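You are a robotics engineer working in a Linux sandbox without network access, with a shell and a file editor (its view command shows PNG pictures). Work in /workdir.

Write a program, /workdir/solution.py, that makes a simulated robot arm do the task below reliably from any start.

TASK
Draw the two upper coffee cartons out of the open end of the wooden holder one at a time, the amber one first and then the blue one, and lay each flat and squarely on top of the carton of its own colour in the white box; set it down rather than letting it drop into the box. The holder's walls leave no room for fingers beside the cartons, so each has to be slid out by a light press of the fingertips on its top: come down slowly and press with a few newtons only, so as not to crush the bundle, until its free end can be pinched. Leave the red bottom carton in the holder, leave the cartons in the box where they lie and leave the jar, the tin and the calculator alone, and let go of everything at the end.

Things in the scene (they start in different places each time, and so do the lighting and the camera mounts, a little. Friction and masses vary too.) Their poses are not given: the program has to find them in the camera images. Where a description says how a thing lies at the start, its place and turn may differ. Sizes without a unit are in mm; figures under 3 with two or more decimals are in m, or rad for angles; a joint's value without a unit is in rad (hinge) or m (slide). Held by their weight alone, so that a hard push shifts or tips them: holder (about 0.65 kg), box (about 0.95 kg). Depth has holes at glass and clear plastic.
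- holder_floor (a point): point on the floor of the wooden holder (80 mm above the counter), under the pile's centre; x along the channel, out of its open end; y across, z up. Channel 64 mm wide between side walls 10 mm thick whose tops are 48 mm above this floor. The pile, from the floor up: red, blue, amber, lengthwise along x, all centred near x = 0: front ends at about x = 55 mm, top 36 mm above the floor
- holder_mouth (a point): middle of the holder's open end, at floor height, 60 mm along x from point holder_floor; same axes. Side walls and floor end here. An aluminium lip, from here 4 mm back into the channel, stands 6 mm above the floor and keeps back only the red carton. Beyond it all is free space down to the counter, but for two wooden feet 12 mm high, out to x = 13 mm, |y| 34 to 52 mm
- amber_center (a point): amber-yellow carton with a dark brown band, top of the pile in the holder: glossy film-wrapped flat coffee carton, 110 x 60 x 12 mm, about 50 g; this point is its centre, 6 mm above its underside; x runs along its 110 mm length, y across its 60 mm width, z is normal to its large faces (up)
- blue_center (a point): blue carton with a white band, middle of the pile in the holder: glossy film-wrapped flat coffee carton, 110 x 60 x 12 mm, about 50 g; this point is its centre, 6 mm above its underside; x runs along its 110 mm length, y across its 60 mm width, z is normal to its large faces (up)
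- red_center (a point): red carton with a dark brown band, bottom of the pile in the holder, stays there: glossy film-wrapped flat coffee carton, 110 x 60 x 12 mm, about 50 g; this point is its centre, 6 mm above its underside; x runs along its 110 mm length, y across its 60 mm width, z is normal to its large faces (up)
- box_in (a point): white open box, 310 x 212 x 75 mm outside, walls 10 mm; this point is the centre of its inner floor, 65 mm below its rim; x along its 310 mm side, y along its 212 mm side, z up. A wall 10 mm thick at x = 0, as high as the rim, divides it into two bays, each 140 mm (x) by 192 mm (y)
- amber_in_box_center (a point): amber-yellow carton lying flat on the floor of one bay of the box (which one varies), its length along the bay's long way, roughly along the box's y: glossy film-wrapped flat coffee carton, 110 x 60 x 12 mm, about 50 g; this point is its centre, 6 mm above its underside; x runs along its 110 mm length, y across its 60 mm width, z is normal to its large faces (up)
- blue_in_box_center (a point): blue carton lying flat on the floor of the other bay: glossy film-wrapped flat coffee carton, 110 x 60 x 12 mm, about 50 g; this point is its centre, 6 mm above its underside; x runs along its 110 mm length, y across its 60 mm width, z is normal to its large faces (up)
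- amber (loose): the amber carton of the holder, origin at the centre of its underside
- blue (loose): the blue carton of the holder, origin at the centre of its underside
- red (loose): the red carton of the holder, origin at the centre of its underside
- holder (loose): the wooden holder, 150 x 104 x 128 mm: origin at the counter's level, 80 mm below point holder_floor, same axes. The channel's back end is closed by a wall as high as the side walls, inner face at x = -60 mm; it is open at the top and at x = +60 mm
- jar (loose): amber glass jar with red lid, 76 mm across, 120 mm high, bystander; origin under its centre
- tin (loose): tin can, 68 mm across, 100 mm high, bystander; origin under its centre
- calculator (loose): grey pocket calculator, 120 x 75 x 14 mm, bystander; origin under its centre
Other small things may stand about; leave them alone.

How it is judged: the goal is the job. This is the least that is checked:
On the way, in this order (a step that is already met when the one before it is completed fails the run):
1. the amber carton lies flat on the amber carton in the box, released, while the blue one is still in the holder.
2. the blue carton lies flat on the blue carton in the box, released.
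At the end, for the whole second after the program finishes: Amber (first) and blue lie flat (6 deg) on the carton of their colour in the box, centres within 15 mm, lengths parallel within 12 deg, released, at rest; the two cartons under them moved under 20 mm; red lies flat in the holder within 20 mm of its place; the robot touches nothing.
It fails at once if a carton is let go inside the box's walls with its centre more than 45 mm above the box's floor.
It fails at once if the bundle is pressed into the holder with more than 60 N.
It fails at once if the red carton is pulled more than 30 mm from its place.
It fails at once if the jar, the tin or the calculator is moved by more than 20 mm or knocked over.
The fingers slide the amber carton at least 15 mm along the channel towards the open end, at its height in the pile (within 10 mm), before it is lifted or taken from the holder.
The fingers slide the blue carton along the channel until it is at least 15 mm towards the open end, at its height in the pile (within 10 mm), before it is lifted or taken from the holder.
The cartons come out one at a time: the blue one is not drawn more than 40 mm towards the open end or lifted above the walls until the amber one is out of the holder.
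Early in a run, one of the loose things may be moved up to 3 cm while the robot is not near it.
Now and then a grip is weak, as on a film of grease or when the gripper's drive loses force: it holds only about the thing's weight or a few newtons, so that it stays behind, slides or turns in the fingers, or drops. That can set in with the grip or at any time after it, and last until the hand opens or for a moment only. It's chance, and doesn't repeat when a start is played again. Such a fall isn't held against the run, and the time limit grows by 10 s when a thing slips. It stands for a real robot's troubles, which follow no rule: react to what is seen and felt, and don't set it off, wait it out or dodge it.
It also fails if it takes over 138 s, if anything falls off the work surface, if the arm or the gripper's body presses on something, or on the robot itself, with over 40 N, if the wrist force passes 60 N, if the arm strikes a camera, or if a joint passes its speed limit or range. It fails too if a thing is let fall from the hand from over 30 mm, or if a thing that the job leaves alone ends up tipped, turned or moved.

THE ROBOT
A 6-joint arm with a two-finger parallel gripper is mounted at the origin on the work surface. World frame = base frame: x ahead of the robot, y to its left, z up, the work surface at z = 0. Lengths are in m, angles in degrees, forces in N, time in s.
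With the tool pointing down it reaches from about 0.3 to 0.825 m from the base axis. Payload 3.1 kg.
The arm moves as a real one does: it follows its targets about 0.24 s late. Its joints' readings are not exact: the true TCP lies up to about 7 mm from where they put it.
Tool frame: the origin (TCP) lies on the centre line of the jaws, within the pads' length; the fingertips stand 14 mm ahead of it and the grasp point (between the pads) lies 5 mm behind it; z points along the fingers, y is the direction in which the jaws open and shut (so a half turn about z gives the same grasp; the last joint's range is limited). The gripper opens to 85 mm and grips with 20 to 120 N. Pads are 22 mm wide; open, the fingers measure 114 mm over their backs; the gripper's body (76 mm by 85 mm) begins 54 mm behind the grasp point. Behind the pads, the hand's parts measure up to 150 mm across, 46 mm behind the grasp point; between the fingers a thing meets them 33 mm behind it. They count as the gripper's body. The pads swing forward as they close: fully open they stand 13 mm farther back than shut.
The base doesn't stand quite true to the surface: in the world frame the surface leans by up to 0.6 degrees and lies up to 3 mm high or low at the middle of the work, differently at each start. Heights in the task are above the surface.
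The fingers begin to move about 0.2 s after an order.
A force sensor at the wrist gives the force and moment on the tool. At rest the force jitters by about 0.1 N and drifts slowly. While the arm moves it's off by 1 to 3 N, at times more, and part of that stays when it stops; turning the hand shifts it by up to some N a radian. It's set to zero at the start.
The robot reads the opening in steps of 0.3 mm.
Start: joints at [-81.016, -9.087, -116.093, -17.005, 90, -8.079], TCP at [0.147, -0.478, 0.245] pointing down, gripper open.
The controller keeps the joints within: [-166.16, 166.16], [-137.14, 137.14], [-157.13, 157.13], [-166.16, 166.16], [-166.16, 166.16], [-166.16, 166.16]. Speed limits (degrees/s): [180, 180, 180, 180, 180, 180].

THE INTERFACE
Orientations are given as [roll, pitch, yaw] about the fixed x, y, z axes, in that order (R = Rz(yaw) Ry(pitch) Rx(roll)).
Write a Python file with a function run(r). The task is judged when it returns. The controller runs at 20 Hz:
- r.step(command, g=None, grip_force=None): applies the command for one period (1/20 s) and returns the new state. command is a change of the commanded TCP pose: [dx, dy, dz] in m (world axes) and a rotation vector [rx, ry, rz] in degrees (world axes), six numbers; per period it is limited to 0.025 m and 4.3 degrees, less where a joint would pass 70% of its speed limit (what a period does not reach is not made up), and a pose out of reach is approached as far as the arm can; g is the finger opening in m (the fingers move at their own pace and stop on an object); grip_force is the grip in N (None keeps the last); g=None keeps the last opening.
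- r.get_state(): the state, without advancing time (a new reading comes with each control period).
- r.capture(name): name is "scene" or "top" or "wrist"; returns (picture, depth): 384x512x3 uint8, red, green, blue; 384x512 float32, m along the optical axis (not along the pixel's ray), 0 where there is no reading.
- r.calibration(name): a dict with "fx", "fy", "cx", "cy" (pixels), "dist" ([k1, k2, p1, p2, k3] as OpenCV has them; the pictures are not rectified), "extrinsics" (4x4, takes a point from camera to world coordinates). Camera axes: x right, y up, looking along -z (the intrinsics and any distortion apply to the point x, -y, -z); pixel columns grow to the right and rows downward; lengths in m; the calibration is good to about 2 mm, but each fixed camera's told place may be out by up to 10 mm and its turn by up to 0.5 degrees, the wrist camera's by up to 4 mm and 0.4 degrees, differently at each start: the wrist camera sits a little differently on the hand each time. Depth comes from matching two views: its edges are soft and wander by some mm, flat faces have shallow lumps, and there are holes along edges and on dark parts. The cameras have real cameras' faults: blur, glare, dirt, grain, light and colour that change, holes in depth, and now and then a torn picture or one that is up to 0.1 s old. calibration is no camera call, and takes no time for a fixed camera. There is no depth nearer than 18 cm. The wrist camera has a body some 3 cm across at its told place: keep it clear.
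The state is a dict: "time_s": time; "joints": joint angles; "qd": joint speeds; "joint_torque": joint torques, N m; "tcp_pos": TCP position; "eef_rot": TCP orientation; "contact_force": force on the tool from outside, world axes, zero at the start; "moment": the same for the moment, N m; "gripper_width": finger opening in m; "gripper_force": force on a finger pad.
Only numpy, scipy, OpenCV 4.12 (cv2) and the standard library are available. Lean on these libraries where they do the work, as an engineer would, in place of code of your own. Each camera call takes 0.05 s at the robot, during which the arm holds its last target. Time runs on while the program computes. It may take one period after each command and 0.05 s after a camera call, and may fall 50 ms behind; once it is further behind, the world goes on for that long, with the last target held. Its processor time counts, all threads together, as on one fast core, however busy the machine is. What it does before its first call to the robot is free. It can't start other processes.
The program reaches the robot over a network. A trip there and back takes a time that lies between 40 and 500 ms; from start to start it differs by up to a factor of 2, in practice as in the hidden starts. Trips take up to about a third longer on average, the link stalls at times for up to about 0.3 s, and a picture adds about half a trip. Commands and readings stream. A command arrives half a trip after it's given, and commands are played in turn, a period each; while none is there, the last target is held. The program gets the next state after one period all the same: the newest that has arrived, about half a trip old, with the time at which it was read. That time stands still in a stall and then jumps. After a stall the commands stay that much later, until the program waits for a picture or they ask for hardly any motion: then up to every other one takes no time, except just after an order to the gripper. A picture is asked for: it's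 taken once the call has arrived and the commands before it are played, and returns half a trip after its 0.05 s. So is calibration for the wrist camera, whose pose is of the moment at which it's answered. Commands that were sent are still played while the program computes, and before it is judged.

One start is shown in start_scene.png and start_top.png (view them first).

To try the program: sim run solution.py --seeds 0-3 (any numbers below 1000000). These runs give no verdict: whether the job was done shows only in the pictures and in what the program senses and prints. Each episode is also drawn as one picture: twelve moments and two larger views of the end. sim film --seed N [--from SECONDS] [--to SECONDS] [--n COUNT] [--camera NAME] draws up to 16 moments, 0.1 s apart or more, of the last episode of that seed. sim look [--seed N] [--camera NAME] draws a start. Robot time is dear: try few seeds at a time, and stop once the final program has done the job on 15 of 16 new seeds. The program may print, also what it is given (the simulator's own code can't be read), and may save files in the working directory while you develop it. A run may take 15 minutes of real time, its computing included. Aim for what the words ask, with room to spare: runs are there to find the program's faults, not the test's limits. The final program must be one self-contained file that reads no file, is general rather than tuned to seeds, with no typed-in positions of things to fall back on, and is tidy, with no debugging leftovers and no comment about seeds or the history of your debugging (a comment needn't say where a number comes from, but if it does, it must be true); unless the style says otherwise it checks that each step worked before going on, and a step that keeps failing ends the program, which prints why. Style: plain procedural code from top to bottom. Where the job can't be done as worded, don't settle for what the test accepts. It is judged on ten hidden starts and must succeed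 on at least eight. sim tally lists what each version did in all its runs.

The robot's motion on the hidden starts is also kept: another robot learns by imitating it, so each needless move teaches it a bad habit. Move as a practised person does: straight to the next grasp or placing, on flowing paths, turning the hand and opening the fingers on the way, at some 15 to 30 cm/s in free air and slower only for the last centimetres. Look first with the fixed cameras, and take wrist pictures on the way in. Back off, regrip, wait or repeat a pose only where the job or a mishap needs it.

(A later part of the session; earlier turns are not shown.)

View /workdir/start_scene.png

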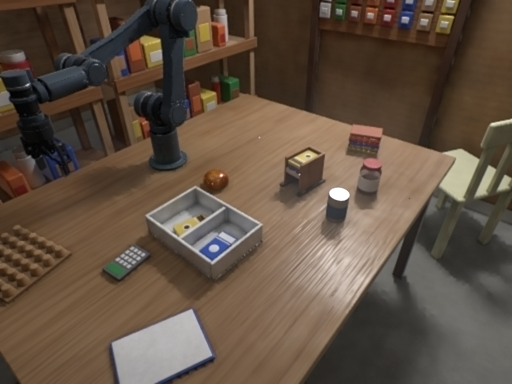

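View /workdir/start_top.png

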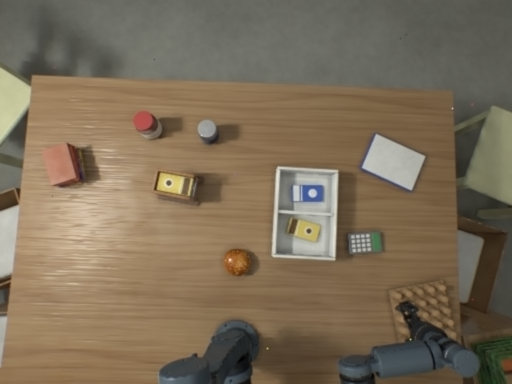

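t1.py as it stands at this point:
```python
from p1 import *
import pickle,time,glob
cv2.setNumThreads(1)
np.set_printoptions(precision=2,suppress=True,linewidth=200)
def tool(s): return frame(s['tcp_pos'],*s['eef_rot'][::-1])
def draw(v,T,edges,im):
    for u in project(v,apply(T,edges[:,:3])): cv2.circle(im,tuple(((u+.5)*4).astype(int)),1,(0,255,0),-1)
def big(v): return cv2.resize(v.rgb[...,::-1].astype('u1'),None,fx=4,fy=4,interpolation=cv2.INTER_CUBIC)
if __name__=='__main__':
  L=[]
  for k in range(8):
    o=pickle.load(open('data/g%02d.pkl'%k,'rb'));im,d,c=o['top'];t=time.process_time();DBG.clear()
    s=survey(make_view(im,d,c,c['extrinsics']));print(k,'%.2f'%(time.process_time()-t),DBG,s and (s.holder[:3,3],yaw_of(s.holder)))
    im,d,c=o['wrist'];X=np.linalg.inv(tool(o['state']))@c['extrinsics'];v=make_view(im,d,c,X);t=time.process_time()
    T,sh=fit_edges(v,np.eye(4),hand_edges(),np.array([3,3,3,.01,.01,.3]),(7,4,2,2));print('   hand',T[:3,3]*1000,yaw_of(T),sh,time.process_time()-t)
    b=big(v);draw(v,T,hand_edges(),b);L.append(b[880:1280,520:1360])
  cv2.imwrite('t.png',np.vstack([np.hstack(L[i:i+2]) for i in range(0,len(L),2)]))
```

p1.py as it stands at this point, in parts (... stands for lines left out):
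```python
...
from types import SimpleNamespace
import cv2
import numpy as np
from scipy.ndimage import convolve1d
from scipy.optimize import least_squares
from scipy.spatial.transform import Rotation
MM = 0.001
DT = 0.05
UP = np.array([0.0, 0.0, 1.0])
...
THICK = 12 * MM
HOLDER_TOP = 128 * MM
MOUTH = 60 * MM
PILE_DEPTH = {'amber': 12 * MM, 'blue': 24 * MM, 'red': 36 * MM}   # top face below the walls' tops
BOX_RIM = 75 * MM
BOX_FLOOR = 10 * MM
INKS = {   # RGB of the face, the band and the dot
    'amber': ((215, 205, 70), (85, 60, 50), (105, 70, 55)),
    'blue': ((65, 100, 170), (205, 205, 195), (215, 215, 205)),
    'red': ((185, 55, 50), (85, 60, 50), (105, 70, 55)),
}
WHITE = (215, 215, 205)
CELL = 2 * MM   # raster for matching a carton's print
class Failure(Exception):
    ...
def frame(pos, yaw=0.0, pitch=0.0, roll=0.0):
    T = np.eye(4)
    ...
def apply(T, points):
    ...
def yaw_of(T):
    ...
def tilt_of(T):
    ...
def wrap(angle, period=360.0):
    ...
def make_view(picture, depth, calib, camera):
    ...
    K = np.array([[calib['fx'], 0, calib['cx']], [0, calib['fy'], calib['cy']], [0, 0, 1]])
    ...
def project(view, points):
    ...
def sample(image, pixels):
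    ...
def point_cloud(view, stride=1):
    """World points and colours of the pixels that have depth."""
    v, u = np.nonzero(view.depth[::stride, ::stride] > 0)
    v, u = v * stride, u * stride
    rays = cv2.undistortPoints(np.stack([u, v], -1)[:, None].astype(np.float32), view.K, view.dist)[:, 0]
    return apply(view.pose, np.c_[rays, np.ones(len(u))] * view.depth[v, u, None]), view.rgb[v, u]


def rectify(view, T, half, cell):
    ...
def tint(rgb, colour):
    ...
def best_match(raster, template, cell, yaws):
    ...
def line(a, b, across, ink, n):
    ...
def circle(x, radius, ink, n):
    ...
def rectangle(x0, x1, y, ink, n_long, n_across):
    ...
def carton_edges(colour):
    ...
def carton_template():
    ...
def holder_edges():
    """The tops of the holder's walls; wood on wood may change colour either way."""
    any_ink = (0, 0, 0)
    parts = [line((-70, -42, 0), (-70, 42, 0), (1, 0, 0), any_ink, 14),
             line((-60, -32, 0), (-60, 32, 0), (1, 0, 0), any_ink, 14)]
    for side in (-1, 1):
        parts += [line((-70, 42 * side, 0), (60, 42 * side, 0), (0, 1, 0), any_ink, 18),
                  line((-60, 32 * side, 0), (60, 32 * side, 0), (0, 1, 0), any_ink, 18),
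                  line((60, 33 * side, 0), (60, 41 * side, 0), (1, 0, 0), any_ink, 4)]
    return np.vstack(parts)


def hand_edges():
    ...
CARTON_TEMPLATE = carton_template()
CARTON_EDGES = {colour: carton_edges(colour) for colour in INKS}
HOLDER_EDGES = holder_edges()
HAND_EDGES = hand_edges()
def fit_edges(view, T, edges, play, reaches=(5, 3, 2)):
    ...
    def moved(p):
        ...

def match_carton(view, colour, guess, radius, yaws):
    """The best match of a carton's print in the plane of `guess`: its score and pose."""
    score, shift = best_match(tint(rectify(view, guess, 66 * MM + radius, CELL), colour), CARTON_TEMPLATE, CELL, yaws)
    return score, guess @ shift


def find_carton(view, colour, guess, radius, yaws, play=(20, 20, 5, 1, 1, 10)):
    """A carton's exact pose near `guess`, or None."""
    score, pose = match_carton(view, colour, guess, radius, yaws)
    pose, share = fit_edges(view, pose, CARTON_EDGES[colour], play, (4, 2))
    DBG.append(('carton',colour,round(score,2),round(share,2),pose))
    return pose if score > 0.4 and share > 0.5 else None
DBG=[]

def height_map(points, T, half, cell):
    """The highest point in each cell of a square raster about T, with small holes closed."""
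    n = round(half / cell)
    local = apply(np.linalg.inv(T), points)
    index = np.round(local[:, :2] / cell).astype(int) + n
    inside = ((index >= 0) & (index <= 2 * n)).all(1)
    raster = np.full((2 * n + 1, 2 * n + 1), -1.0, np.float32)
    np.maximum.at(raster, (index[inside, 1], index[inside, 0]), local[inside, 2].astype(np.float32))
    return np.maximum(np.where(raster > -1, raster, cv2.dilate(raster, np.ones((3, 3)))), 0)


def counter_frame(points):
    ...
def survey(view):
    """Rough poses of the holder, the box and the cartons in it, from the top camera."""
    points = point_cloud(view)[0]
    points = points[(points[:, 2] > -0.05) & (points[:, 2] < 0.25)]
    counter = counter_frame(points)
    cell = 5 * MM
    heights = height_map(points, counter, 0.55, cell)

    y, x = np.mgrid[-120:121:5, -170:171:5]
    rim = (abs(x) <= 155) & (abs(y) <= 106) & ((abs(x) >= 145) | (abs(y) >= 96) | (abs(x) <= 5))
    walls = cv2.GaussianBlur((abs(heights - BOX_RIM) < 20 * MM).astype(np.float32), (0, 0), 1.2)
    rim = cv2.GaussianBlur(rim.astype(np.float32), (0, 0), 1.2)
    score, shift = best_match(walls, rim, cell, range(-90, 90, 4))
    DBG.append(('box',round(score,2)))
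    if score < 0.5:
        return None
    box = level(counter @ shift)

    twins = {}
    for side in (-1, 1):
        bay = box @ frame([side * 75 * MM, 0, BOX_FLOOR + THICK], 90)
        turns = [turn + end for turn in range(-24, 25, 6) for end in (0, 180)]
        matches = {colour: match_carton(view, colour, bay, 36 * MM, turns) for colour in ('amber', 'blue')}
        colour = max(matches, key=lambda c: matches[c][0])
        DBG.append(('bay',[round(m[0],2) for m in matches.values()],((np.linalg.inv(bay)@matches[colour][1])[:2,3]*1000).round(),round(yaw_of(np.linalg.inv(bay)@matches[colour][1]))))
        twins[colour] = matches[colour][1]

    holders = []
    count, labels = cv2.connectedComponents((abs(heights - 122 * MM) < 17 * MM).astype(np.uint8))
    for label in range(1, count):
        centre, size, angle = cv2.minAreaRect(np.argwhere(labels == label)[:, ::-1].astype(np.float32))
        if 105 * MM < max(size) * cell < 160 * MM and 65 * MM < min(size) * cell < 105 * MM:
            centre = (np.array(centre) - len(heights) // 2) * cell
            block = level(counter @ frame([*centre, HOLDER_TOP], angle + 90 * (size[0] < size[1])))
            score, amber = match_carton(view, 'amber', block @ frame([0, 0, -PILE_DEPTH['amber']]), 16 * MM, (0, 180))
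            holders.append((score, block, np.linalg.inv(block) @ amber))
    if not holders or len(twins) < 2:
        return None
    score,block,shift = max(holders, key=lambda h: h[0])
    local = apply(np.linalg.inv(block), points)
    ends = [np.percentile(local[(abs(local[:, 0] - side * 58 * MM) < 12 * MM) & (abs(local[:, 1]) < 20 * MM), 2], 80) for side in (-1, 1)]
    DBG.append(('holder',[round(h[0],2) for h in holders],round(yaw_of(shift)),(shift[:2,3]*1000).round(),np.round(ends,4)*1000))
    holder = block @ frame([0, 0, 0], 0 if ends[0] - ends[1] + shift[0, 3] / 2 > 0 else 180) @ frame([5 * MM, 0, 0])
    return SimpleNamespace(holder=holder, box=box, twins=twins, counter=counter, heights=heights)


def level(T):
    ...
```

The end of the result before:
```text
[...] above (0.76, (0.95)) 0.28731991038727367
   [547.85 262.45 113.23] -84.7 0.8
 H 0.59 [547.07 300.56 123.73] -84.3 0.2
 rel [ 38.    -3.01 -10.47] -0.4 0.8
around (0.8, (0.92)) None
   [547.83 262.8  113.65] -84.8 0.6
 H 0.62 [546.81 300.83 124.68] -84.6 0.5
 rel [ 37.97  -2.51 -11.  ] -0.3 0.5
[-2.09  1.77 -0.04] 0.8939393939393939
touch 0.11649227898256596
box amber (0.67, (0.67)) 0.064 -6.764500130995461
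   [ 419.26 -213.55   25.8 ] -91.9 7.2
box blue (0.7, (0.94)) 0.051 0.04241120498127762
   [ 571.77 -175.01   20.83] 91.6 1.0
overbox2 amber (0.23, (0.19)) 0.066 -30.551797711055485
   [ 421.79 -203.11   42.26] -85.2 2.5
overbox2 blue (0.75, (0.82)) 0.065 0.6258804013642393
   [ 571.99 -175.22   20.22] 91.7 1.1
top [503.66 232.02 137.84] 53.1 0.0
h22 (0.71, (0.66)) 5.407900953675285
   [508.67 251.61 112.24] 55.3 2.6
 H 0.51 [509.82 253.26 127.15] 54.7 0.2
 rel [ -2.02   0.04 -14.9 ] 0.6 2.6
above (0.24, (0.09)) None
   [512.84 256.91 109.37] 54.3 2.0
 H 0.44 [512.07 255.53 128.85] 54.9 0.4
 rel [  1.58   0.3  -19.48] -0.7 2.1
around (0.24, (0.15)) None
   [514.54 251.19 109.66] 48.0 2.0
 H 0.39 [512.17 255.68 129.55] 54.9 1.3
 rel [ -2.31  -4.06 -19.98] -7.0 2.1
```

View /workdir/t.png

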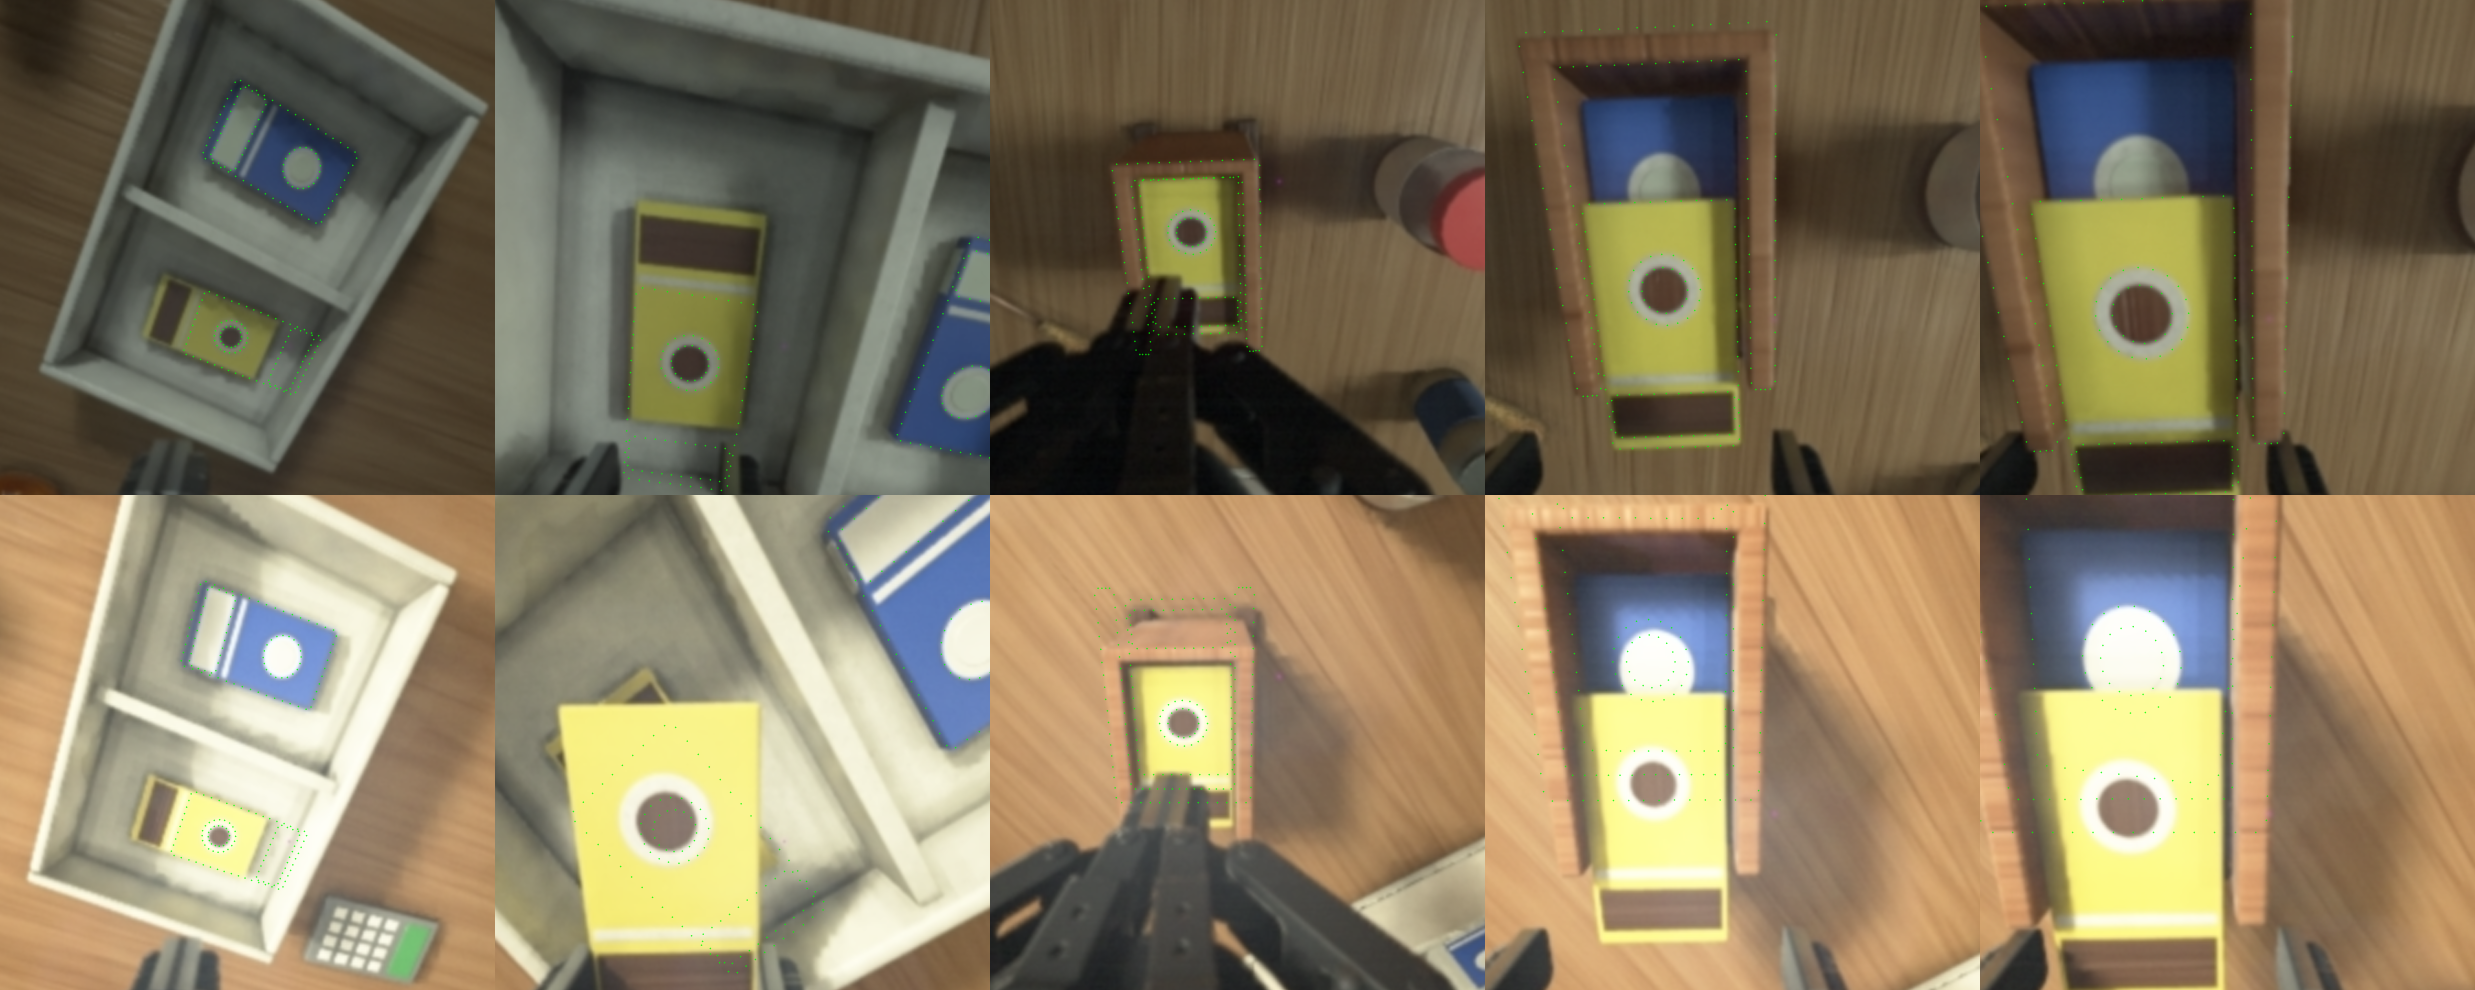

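```bash
cd /workdir; cat > t3.py <<'E'
from t1 import *
L=[]
for f,yaw,ctr in (('data/e08.pkl',-84.5,(.5475,.3003,.1250)),('data/e09.pkl',235,(.4995,.2385,.1295))):
    LOG,P=pickle.load(open(f,'rb'));D={p[0]:p for p in P}
    _,im,d,c,s=D['start'];X=np.linalg.inv(tool(s))@c['extrinsics']
    T,sh=fit_edges(make_view(im,d,c,X),np.eye(4),HAND_EDGES,[3,3,3,.01,.01,.3],(7,4,2));X=np.linalg.inv(T)@X
    V={n:make_view(p[1],p[2],p[3],tool(p[4])@X) for n,p in D.items() if n!='top'}
    for n in ('h22','above','around'):
        o=rectify(V[n],frame(ctr,yaw),.08,.00025)[...,::-1].astype('u1').copy()
        for x in (-70,-60,60): cv2.line(o,(320+4*x,100),(320+4*x,140),(0,255,0));cv2.line(o,(320+4*x,300),(320+4*x,340),(0,255,0))
        for y in (-42,-32,32,42): cv2.line(o,(300,320+4*y),(340,320+4*y),(0,255,0))
        L.append(o[80:560])
cv2.imwrite('t.png',np.vstack([np.hstack(L[i:i+3]) for i in (0,3)]))
E
python3 t3.py
```

View /workdir/t.png

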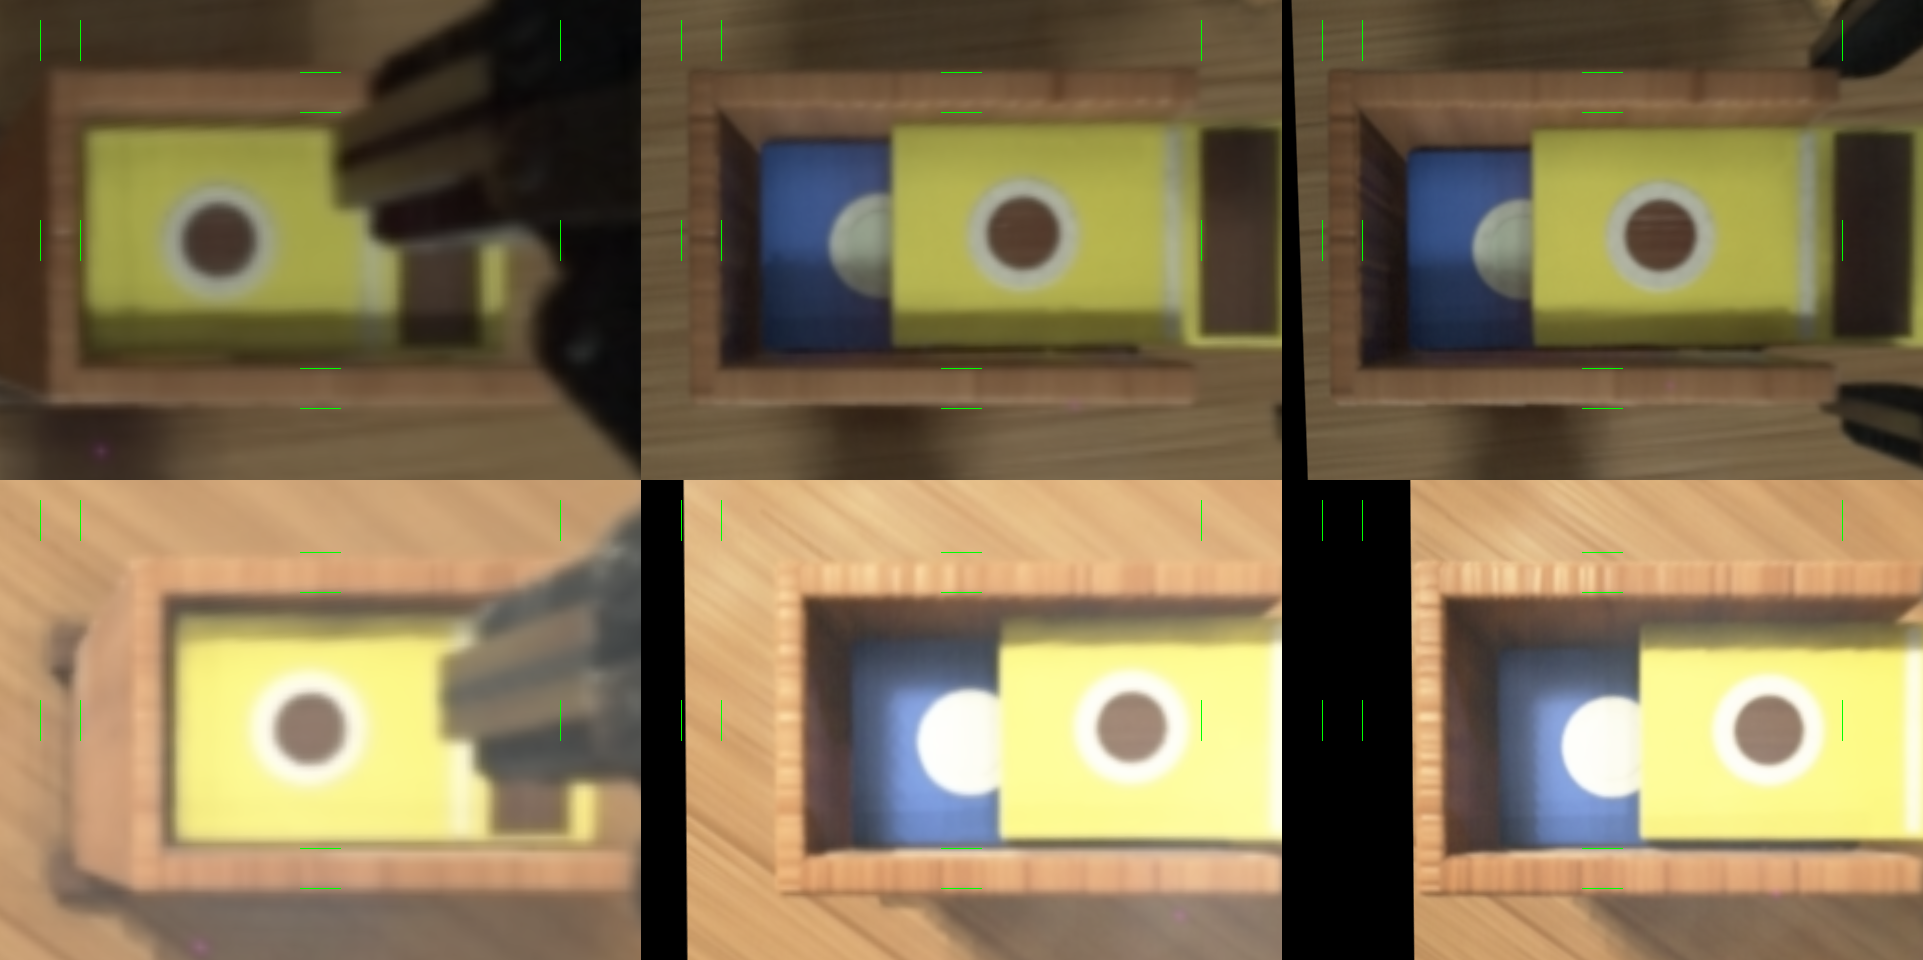

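```bash
cd /workdir; python3 - <<'E'
s=open('p1.py').read()
s=s.replace("line((-70, -42, 0), (-70, 42, 0)","line((-68, -42, 0), (-68, 42, 0)").replace("line((-70, 42 * side","line((-68, 42 * side")
a=s.index('def find_carton');b=s.index('def height_map')
s=s[:a]+'''def find_carton(view, colour, guess, radius, turn, play=(20, 20, 3, 0.3, 0.3, 10)):
    """A carton's exact pose within `radius` and `turn` degrees of `guess`, either way round, or None."""
    fits = []
    for end in (0, 180):
        score, pose = match_carton(view, colour, guess, radius, end + np.arange(-turn, turn + 1, 4))
        if score > 0.3:
            fits.append(fit_edges(view, at_depth(view, pose), CARTON_EDGES[colour], play, (4, 2)))
            if fits[-1][1] > 0.8:
                break
    pose, share = max(fits, key=lambda fit: fit[1], default=(None, 0))
    DBG.append(('carton',colour,[round(float(f[1]),2) for f in fits],pose))
    return pose if share > 0.6 else None
DBG=[]


def at_depth(view, pose):
    """Shift a carton along the line of sight to the depth read on its face, if there is any."""
    face = apply(pose, np.c_[np.mgrid[-45:21:5, -20:21:5].reshape(2, -1).T, np.zeros(126)] * MM)
    read = cv2.remap(view.depth, project(view, face)[None].astype(np.float32), None, cv2.INTER_NEAREST)[0]
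    if np.mean(read > 0) < 0.7:
        return pose
    scale = np.median((read / apply(np.linalg.inv(view.pose), face)[:, 2])[read > 0])
    return frame((pose[:3, 3] - view.pose[:3, 3]) * (scale - 1)) @ pose


def find_holder(view, guess):
    """The holder's exact pose near `guess`, from the U of its walls, or None."""
    points = point_cloud(view, 2)
    near = points[(np.linalg.norm(points[:, :2] - guess[:2, 3], axis=1) < 0.2) & (abs(points[:, 2]) < 0.02)]
    if len(near) < 100:
        return None
    base = frame([*guess[:2, 3], np.median(near[:, 2])], yaw_of(guess))
    walls = np.clip((height_map(points, base, 0.13, 2.5 * MM) - HOLDER_TOP) / THICK + 1, 0, 1)
    y, x = np.mgrid[-50:51:2.5, -75:76:2.5]
    shape = (x > -68) & (x < 60) & (abs(y) < 42) & ((x < -60) | (abs(y) > 32))
    score, shift = best_match(walls, shape.astype(np.float32), 2.5 * MM, range(-21, 22, 3))
    pose, share = fit_edges(view, base @ shift @ frame(HOLDER_TOP * UP), HOLDER_EDGES, (3, 3, 1, 0.2, 0.2, 2), (3, 2))
    DBG.append(('holder',round(score,2),round(float(share),2),pose,(np.linalg.inv(base@shift)@pose)[:3,3]*1000))
    return level(pose) if score > 0.35 and share > 0.4 else None


'''+s[b:]
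s=s.replace('''"""World points and colours of the pixels that have depth."""''','''"""World points of the pixels that have depth."""''').replace("view.depth[v, u, None]), view.rgb[v, u]","view.depth[v, u, None])").replace("point_cloud(view)[0]","point_cloud(view)")
a=s.index('    twins = {}');b=s.index('def level')
s=s[:a]+'''    bays = [box @ frame([side * 75 * MM, 0, BOX_FLOOR + THICK], 90) for side in (-1, 1)]
    patches = [rectify(view, bay, 60 * MM, 2 * CELL) for bay in bays]
    amber = [tint(patch, 'amber').mean() - tint(patch, 'blue').mean() for patch in patches]
    DBG.append(('bays',np.round(amber,2)))
    if abs(amber[0] - amber[1]) < 0.1:
        return None
    bays = {'amber': bays[np.argmax(amber)], 'blue': bays[np.argmin(amber)]}

    blocks = []
    count, labels = cv2.connectedComponents((abs(heights - 122 * MM) < 17 * MM).astype(np.uint8))
    for label in range(1, count):
        centre, size, angle = cv2.minAreaRect(np.argwhere(labels == label)[:, ::-1].astype(np.float32))
        if 105 * MM < max(size) * cell < 160 * MM and 65 * MM < min(size) * cell < 105 * MM:
            centre = (np.array(centre) - len(heights) // 2) * cell
            blocks.append(level(counter @ frame([*centre, HOLDER_TOP], angle + 90 * (size[0] < size[1]))))
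    if not blocks:
        return None
    block = max(blocks, key=lambda T: tint(rectify(view, T, 30 * MM, CELL), 'amber').mean())
    x, y, z = apply(np.linalg.inv(block), points).T
    ends = [np.percentile(z[(abs(x - side * 58 * MM) < 12 * MM) & (abs(y) < 22 * MM)], 80) for side in (-1, 1)]
    DBG.append(('ends',len(blocks),np.round(ends,4)*1000))
    holder = block @ frame([0, 0, 0], 0 if ends[0] > ends[1] else 180) @ frame([4 * MM, 0, 0])   # the open end is lower
    return SimpleNamespace(holder=holder, box=box, bays=bays, counter=counter)


'''+s[b:]
open('p1.py','w').write(s)
E
cat > p2.py <<'E'


# ---------------------------------------------------------------- the arm
# The hand's frame has its origin at the TCP, z up along the fingers, y along the jaws' travel
# and x pointing away from the wrist camera.

TOOL_IN_HAND = np.diag([-1.0, 1, -1, 1])
START = [0.1467, -0.478, 0.2453, -252.94, 0, 0]   # the controller's first target: x, y, z, yaw, pitch, roll
FAST, BRISK, NEAR, SLIDE, CREEP = 0.28, 0.15, 0.06, 0.04, 0.005   # m/s
TURN_RATE = 70.0   # degrees/s
GRIP_FORCE = 40.0
PRESS_FORCE = 4.0
STIFFNESS = 4000.0   # N/m of the arm against a rigid thing


def tip_ahead(opening):
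    """How far the fingertips stand ahead of the TCP."""
    return np.interp(opening / MM, [0, 20, 40, 60, 70, 85], [14, 13.8, 12.1, 8.4, 5.8, 1]) * MM


def hand_pose(arm):
    return frame(arm.state['tcp_pos'], *arm.state['eef_rot'][::-1]) @ TOOL_IN_HAND


def wrist_angle(pos, yaw):
    """The last joint's angle with the hand upright at `pos`."""
    return np.degrees(np.arctan2(pos[1], pos[0]) - np.arcsin(0.0705 / np.hypot(*pos[:2]))) - yaw - 180


def reachable(T):
    return abs(wrap(wrist_angle(T[:3, 3], yaw_of(T)))) < 161


def target_of(T):
    """A hand pose as x, y, z, yaw, pitch, roll, with the yaw wound to suit the last joint."""
    roll, pitch, yaw = Rotation.from_matrix(T[:3, :3]).as_euler('xyz', degrees=True)
    return np.r_[T[:3, 3], yaw + 360 * round(wrist_angle(T[:3, 3], yaw) / 360), pitch, roll]


def pose_of(target):
    return frame(target[:3], *target[3:])


def step(arm, target, opening=None):
    turn = Rotation.from_matrix(pose_of(target)[:3, :3] @ pose_of(arm.target)[:3, :3].T).as_rotvec(degrees=True)
    arm.state = arm.robot.step([*(target[:3] - arm.target[:3]), *turn], opening, None if opening is None else GRIP_FORCE)
    arm.target = np.array(target, float)


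def hold(arm, periods, opening=None):
    for _ in range(periods):
        step(arm, arm.target, opening)
        opening = None


def move(arm, legs, until=None):
    """Glide through legs of (pose, speed[, opening ordered as the leg begins]), rounding the corners.
    Stops early and returns False once `until()` holds."""
    targets, times, orders = [arm.target], [0.0], {}
    for pose, speed, *opening in legs:
        target = target_of(pose)
        if opening:
            orders[round(times[-1] / DT) + 4 * (len(times) > 1)] = opening[0]
        change = target - targets[-1]
        times.append(times[-1] + max(np.linalg.norm(change[:3]) / speed, np.linalg.norm(change[3:]) / TURN_RATE, 1e-3))
        targets.append(target)
    window = np.hanning(11)[1:-1]
    clock = np.arange(-3, times[-1] / DT + 5) * DT
    path = np.array([np.interp(clock, times, column) for column in np.array(targets).T]).T
    for i, target in enumerate(convolve1d(path, window / window.sum(), axis=0, mode='nearest')):
        step(arm, target, orders.get(i))
        if until and until():
            return False
    return True


def look(arm):
    """A wrist picture, once the arm has caught up with its target."""
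    hold(arm, 4)
    for _ in range(4):
        picture, depth = arm.robot.capture('wrist')
        arm.state = arm.robot.get_state()
        if max(abs(arm.state['qd'])) < 2:
            break
    return make_view(picture, depth, arm.calib, hand_pose(arm) @ arm.camera)


def look_for(arm, what, find):
    """Take wrist pictures until `find` makes something of one."""
    for _ in range(3):
        found = find(look(arm))
        if found is not None:
            return found
    raise Failure(f'cannot see {what}')


def connect(robot):
    """Set up the arm's record, and find how the wrist camera sits from the open fingers in its picture."""
    arm = SimpleNamespace(robot=robot, target=np.array(START), calib=robot.calibration('wrist'))
    arm.state = robot.get_state()
    arm.camera = np.linalg.inv(hand_pose(arm)) @ arm.calib['extrinsics']
    for _ in range(3):
        view = make_view(*robot.capture('wrist'), arm.calib, arm.camera)
        tool, share = fit_edges(view, TOOL_IN_HAND, HAND_EDGES, (3, 3, 3, 0.01, 0.01, 0.1), (7, 4, 2))
        DBG.append(('hand',tool[:3,3]*1000,share))
        if share > 0.6:
            arm.camera = TOOL_IN_HAND @ np.linalg.inv(tool) @ arm.camera
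            break
    return arm


def touch_down(arm, lowest, touching):
    """Creep down until `touching()` holds or the target passes `lowest`. Returns the TCP's height on contact."""
    while arm.target[2] > lowest:
        step(arm, arm.target - [0, 0, CREEP * DT, 0, 0, 0])
        if touching():
            return arm.state['tcp_pos'][2]
    for _ in range(14):
        hold(arm, 1)
        if touching():
            return arm.state['tcp_pos'][2]
    return None


def pushed(arm, limit):
    """A test for a change of the wrist force from what it is now."""
    rest = arm.state['contact_force'].copy()
    return lambda: np.linalg.norm(arm.state['contact_force'] - rest) > limit


# ---------------------------------------------------------------- the job

SLIDE_TO = {'amber': 38 * MM, 'blue': 44 * MM}
PINCH_AT = 79 * MM
PINCH_DEPTH = 9.5 * MM
CARRY = 0.18


def slide(arm, holder, carton, distance):
    """Press lightly on a carton with the shut fingertips and push it along the channel. Returns its top's height."""
    local = (np.linalg.inv(holder) @ carton)[:3, 3]
    spot = holder @ frame([local[0] - 12 * MM, 0, local[2] + tip_ahead(0)])
    rest = arm.state['contact_force'][2]

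    def press():
        return max(2 * arm.state['gripper_force'], arm.state['contact_force'][2] - rest - 3)

    move(arm, [(spot @ frame(32 * MM * UP), BRISK), (spot @ frame(4 * MM * UP), NEAR)], lambda: press() > 3)
    height = touch_down(arm, spot[2, 3] - 7 * MM, lambda: press() > 0.6)
    DBG.append(('touch',(height-spot[2,3])*1000))
    if height is None:
        raise Failure('the fingertips do not meet the carton')
    start, sink = arm.target.copy(), PRESS_FORCE / STIFFNESS
    for i, share in enumerate(np.r_[0, 0, (1 - np.cos(np.linspace(0, np.pi, round(distance / SLIDE / DT) + 4))) / 2]):
        if i > 10:
            sink += 0.04 * np.clip(PRESS_FORCE - press(), -6, 3) / STIFFNESS
        step(arm, np.r_[start[:2] + holder[:2, 0] * (distance + 1.5 * MM) * share, height - sink, start[3:]])
    return height - tip_ahead(0)


def run(r):
    arm = connect(r)
    scene = survey(make_view(*r.capture('top'), r.calibration('top'), r.calibration('top')['extrinsics']))
    holder = scene.holder
    bay = scene.bays['amber']
    yaw = (arm.target[3] + target_of(holder)[3]) / 2
    move(arm, [(frame([*bay[:2, 3], 0.21], yaw) @ frame([0.15, 0, 0]), FAST, 0.0)])
    twins = {'amber': look_for(arm, 'twin', lambda v: find_carton(v, 'amber', bay, 45 * MM, 24))}
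    for colour in ('amber', 'blue'):
        move(arm, [(holder @ frame([55 * MM, 0, 80 * MM]), FAST, 0.0)])
        view = look(arm)
        holder = find_holder(view, holder)
        carton = find_carton(view, colour, holder @ frame([15 * MM, 0, -PILE_DEPTH[colour]]), 25 * MM, 0)
        local = (np.linalg.inv(holder) @ carton)[:3, 3]
        DBG.append(('rel', local * 1000))
        top = slide(arm, holder, carton, SLIDE_TO[colour] - local[0])
        holder[2, 3] = top + PILE_DEPTH[colour]
        here = (np.linalg.inv(holder) @ pose_of(arm.target))[:3, 3]
        clear = tip_ahead(0) + 6 * MM
        pinch = holder @ frame([PINCH_AT, 0, -PILE_DEPTH[colour] - PINCH_DEPTH + tip_ahead(0.06)])
        move(arm, [(holder @ frame([here[0], 0, here[2] + 6 * MM]), NEAR), (holder @ frame([here[0] + 10 * MM, 0, clear]), BRISK),
                   (holder @ frame([PINCH_AT + 2 * MM, 0, clear]), 0.1, 0.078), (pinch, NEAR)])
        view = look(arm)
        carton = find_carton(view, colour, holder @ frame([35 * MM, 0, -PILE_DEPTH[colour]]), 40 * MM, 0)
        DBG.append(('rel', (np.linalg.inv(holder) @ carton)[:3, 3] * 1000, (np.linalg.inv(hand_pose(arm)) @ carton)[:3, 3] * 1000))
        H2, sh = fit_edges(view, holder, HOLDER_EDGES, (3, 3, 1, 0.2, 0.2, 1), (4, 2))
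        DBG.append(('hold2', (np.linalg.inv(holder) @ H2)[:3, 3] * 1000, yaw_of(np.linalg.inv(holder) @ H2), sh))
        hold(arm, 1, 0.045)
        for _ in range(30):
            hold(arm, 1)
            if arm.state['gripper_force'] > 20: break
        held = np.linalg.inv(pinch) @ level(carton)
        out = pinch @ frame([85 * MM, 0, 3 * MM])

        def goal(held):
            options = [level(twins[colour]) @ frame(THICK * UP, end) @ np.linalg.inv(held) for end in (0, 180)]
            return min(filter(reachable, options), key=lambda T: abs(target_of(T)[3] - arm.target[3]))

        over = level(goal(held)); over[2, 3] = CARRY
        rise = out @ frame([20 * MM, 0, 0]); rise[2, 3] = 0.155
        move(arm, [(pinch @ frame([10 * MM, 0, 2 * MM]), NEAR), (out, 0.12), (rise, BRISK), (over, FAST)])
        view = look(arm)
        hand = hand_pose(arm)
        carton = find_carton(view, colour, hand @ held, 15 * MM, 4, (20, 20, 3, 1, 5, 5))
        if carton is None:
            print('lost'); arm.robot.capture('top'); arm.robot.capture('scene'); return
        held = np.linalg.inv(hand) @ carton
        DBG.append(('held', held[:3, 3] * 1000, target_of(held)[3:]))
        place = goal(held)
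        rest = arm.state['contact_force'][2]
        move(arm, [(frame(25 * MM * UP) @ place, BRISK), (frame(3 * MM * UP) @ place, NEAR)], pushed(arm, 6))
        height = touch_down(arm, place[2, 3] - 4 * MM, lambda: arm.state['contact_force'][2] - rest > 1.5)
        DBG.append(('set',height and (height-place[2,3])*1000))
        if height is not None:
            step(arm, np.r_[arm.target[:2], height, arm.target[3:]])
        hold(arm, 6, 0.07)
        up = level(place); up[2, 3] = 0.11
        move(arm, [(frame(15 * MM * UP) @ place, NEAR), (up, BRISK)])
        view = look(arm)
        carton = find_carton(view, colour, twins[colour] @ frame(THICK * UP), 30 * MM, 12)
        if carton is not None:
            e = np.linalg.inv(twins[colour]) @ carton
            DBG.append(('placed', e[:3, 3] * 1000, yaw_of(e), (np.linalg.inv(scene.bays[colour])@twins[colour])[:3,3]*1000, yaw_of(np.linalg.inv(scene.bays[colour])@twins[colour])))
        if colour == 'amber':
            twins['blue'] = find_carton(view, 'blue', scene.bays['blue'], 45 * MM, 24)
            move(arm, [(frame(0.05*UP)@up, BRISK)])
E
cat > harness.py <<'E'


import pickle, os, traceback, time
_run = run
class Spy:
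    def __init__(s, r): s.r=r; s.log=[]; s.pics=[]; s.cal={}; s.g=None; s.hook=None; s.n=0
    def note(s):
        while s.n < len(DBG):
            np.set_printoptions(precision=1, suppress=True, linewidth=200)
            f=lambda x: '<%s %.1f t%.1f>'%(x[:3,3]*1000,yaw_of(x),tilt_of(x)) if isinstance(x,np.ndarray) and x.shape==(4,4) else ('%.2f'%x if isinstance(x,(float,np.floating)) else str(x))
            print('%.1f'%s.r.get_state()['time_s'], *map(f,DBG[s.n])); s.n+=1
    def step(s, c, g=None, f=None):
        s.note()
        if g is not None: s.g=g
        if s.hook: g,f=s.hook(s,g,f)
        st=s.r.step(c,g,f); s.log.append((np.array(c),s.g,st)); return st
    def get_state(s): return s.r.get_state()
    def capture(s,n):
        s.note(); im,d=s.r.capture(n); s.pics.append((n,im,d,s.r.get_state())); return im,d
    def calibration(s,n): s.cal[n]=s.r.calibration(n); return s.cal[n]
def run(r):
    spy=Spy(r); spy.hook=globals().get('HOOK')
    try: _run(spy)
    except Exception: print(traceback.format_exc()[-600:])
    spy.note()
    name='/workdir/data/r%d.pkl'%(time.time()*100%1e8); print('saved',name)
    pickle.dump((spy.log,spy.pics,spy.cal),open(name,'wb'))
E
cat p1.py p2.py harness.py > dev.py; time sim run dev.py --seeds 0-3
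```

```text
seed 0: ran (18.3 s, 0.09 s of it while the program computed)
  peaks (forces smoothed over 0.04 s; joint_speed as a share of its limit): {'wrist_N': 12.05, 'joint_speed': 0.38}
  printed:
    /workdir/dev.py:370: RuntimeWarning: invalid value encountered in arcsin
      return np.degrees(np.arctan2(pos[1], pos[0]) - np.arcsin(0.0705 / np.hypot(*pos[:2]))) - yaw - 180
    0.7 hand [ 2.3  1.8 -0.2] 0.86
    1.2 box 0.91
    1.2 bays [ 0.4 -0.3]
    1.2 ends 1 [-12.9  -5.5]
    3.7 carton amber [0.99] <[ 417.9 -170.4   20.3] 89.5 t0.1>
    6.1 holder 0.80 0.79 <[491.7 226.2 130.8] -124.0 t0.1> [ -1.3   0.2 126.9]
    6.1 carton amber [0.85] <[491.1 224.7 119. ] -124.0 t0.2>
    6.1 rel [  1.6   0.3 -11.8]
    9.4 touch -2.33
    13.0 carton amber [0.85] <[466.6 191.8 118.1] -124.5 t0.2>
    13.0 rel [ 42.5  -1.6 -10.6] [-36.6  -1.9   2.2]
    13.0 hold2 [-1.2 -0.6  0.2] -0.46 0.56
    Traceback (most recent call last):
      File "/workdir/dev.py", line 592, in run
        try: _run(spy)
             ~~~~^^^^^
      File "/workdir/dev.py", line 551, in run
        DBG.append(('held', held[:3, 3] * 1000, target_of(held)[3:]))
                                                ~~~~~~~~~^^^^^^
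      File "/workdir/dev.py", line 380, in target_of
        return np.r_[T[:3, 3], yaw + 360 * round(wrist_angle(T[:3, 3], yaw) / 360), pitch, roll]
                                           ~~~~~^^^^^^^^^^^^^^^^^^^^^^^^^^^^^^^^^^
    ValueError: cannot convert float NaN to integer
    
    16.8 carton amber [1.0] <[ 417.2 -169.6  181.9] -89.5 t0.5>
    saved /workdir/data/r21713686.pkl
seed 1: ran (18.46 s, 0.09 s of it while the program computed)
  peaks (forces smoothed over 0.04 s; joint_speed as a share of its limit): {'wrist_N': 13.99, 'joint_speed': 0.22}
  printed:
    /workdir/dev.py:370: RuntimeWarning: invalid value encountered in arcsin
      return np.degrees(np.arctan2(pos[1], pos[0]) - np.arcsin(0.0705 / np.hypot(*pos[:2]))) - yaw - 180
    0.6 hand [ 2.1 -2.2 -1.3] 0.85
    1.2 box 0.94
    1.2 bays [ 0.3 -0.3]
    1.2 ends 1 [-10.9  -6.4]
    3.8 carton amber [1.0] <[ 541.3 -118.6   18.6] 88.1 t0.1>
    6.5 holder 0.80 0.89 <[547.7 303.5 123.4] -83.6 t0.0> [ -1.9   0.9 127.3]
    6.5 carton amber [0.81] <[547.1 303.8 113.9] -84.1 t0.0>
    6.5 rel [-0.3 -0.6 -9.5]
    9.6 touch -2.08
    13.1 carton amber [0.86] <[549.4 264.9 113.4] -84.5 t0.2>
    13.1 rel [ 38.6  -2.6 -10.4] [-40.6  -2.8   2.3]
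    13.1 hold2 [ 1.6 -1.5 -0.1] -0.39 0.71
    Traceback (most recent call last):
      File "/workdir/dev.py", line 592, in run
        try: _run(spy)
             ~~~~^^^^^
      File "/workdir/dev.py", line 551, in run
        DBG.append(('held', held[:3, 3] * 1000, target_of(held)[3:]))
                                                ~~~~~~~~~^^^^^^
      File "/workdir/dev.py", line 380, in target_of
        return np.r_[T[:3, 3], yaw + 360 * round(wrist_angle(T[:3, 3], yaw) / 360), pitch, roll]
                                           ~~~~~^^^^^^^^^^^^^^^^^^^^^^^^^^^^^^^^^^
    ValueError: cannot convert float NaN to integer
    
    17.0 carton amber [0.89] <[ 543.4 -118.5  183.8] -89.7 t1.0>
    saved /workdir/data/r21713740.pkl
seed 2: ran (19.91 s, 0.07 s of it while the program computed)
  peaks (forces smoothed over 0.04 s; joint_speed as a share of its limit): {'wrist_N': 12.18, 'joint_speed': 0.36}
  printed:
    /workdir/dev.py:370: RuntimeWarning: invalid value encountered in arcsin
      return np.degrees(np.arctan2(pos[1], pos[0]) - np.arcsin(0.0705 / np.hypot(*pos[:2]))) - yaw - 180
    0.8 hand [ 3.5  1.  -2.4] 0.91
    1.6 box 0.94
    1.6 bays [ 0.4 -0.2]
    1.6 ends 1 [-11.   -5.7]
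    4.2 carton amber [0.96] <[ 491.7 -207.    13.7] 84.2 t0.1>
    6.5 holder 0.83 0.87 <[529.2 129.9 127.4] -132.1 t0.0> [ -1.3  -1.1 125.7]
    6.5 carton amber [0.86] <[529.4 129.3 115.2] -132.1 t0.1>
    6.5 rel [  0.3   0.6 -12.2]
    9.9 touch -2.12
    13.6 carton amber [0.86] <[500.4  99.9 114.4] -132.5 t0.0>
    13.6 rel [ 41.6  -1.3 -10.6] [-37.6  -1.6   2.2]
    13.6 hold2 [-0.2 -0.6 -0. ] -0.86 0.52
    Traceback (most recent call last):
      File "/workdir/dev.py", line 592, in run
        try: _run(spy)
             ~~~~^^^^^
      File "/workdir/dev.py", line 551, in run
        DBG.append(('held', held[:3, 3] * 1000, target_of(held)[3:]))
                                                ~~~~~~~~~^^^^^^
      File "/workdir/dev.py", line 380, in target_of
        return np.r_[T[:3, 3], yaw + 360 * round(wrist_angle(T[:3, 3], yaw) / 360), pitch, roll]
                                           ~~~~~^^^^^^^^^^^^^^^^^^^^^^^^^^^^^^^^^^
    ValueError: cannot convert float NaN to integer
    
    18.4 carton amber [1.0] <[ 492.9 -206.2  182.7] -94.6 t0.5>
    saved /workdir/data/r21713967.pkl
seed 3: ran (19.12 s, 0.08 s of it while the program computed)
  peaks (forces smoothed over 0.04 s; joint_speed as a share of its limit): {'wrist_N': 11.09, 'joint_speed': 0.22}
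  printed:
    /workdir/dev.py:370: RuntimeWarning: invalid value encountered in arcsin
      return np.degrees(np.arctan2(pos[1], pos[0]) - np.arcsin(0.0705 / np.hypot(*pos[:2]))) - yaw - 180
    0.6 hand [ 0.1  0.7 -0.1] 0.89
    1.1 box 0.89
    1.1 bays [-0.2  0.3]
    1.1 ends 1 [-11.4  -4.7]
    3.6 carton amber [0.99] <[ 620.3 -239.4   15.5] 83.4 t0.0>
    6.5 holder 0.80 0.67 <[406.8 275.8 119.9] -79.1 t0.0> [ -1.5   1.  125.5]
    6.5 carton amber [0.87] <[408.  275.2 111.6] -79.3 t0.1>
    6.5 rel [ 0.8  1.1 -8.3]
    9.8 touch -1.68
    13.3 carton amber [1.0] <[412.  242.  111.2] -79.5 t0.1>
    13.3 rel [ 34.1  -1.4 -10.7] [-45.1  -1.4   2.1]
    13.3 hold2 [1.1 0.7 0.9] -0.38 0.71
    Traceback (most recent call last):
      File "/workdir/dev.py", line 592, in run
        try: _run(spy)
             ~~~~^^^^^
      File "/workdir/dev.py", line 551, in run
        DBG.append(('held', held[:3, 3] * 1000, target_of(held)[3:]))
                                                ~~~~~~~~~^^^^^^
      File "/workdir/dev.py", line 380, in target_of
        return np.r_[T[:3, 3], yaw + 360 * round(wrist_angle(T[:3, 3], yaw) / 360), pitch, roll]
                                           ~~~~~^^^^^^^^^^^^^^^^^^^^^^^^^^^^^^^^^^
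    ValueError: cannot convert float NaN to integer
    
    17.7 carton amber [1.0] <[ 619.4 -240.9  182.6] -95.6 t1.1>
    saved /workdir/data/r21714002.pkl
seed 0 drawn, picture: /workdir/pics/film_14_0.png
seed 1 drawn, picture: /workdir/pics/film_14_1.png
seed 2 drawn, picture: /workdir/pics/film_14_2.png
seed 3 drawn, picture: /workdir/pics/film_14_3.png
4 run

real	0m40.215s
user	0m0.047s
sys	0m0.013s
```

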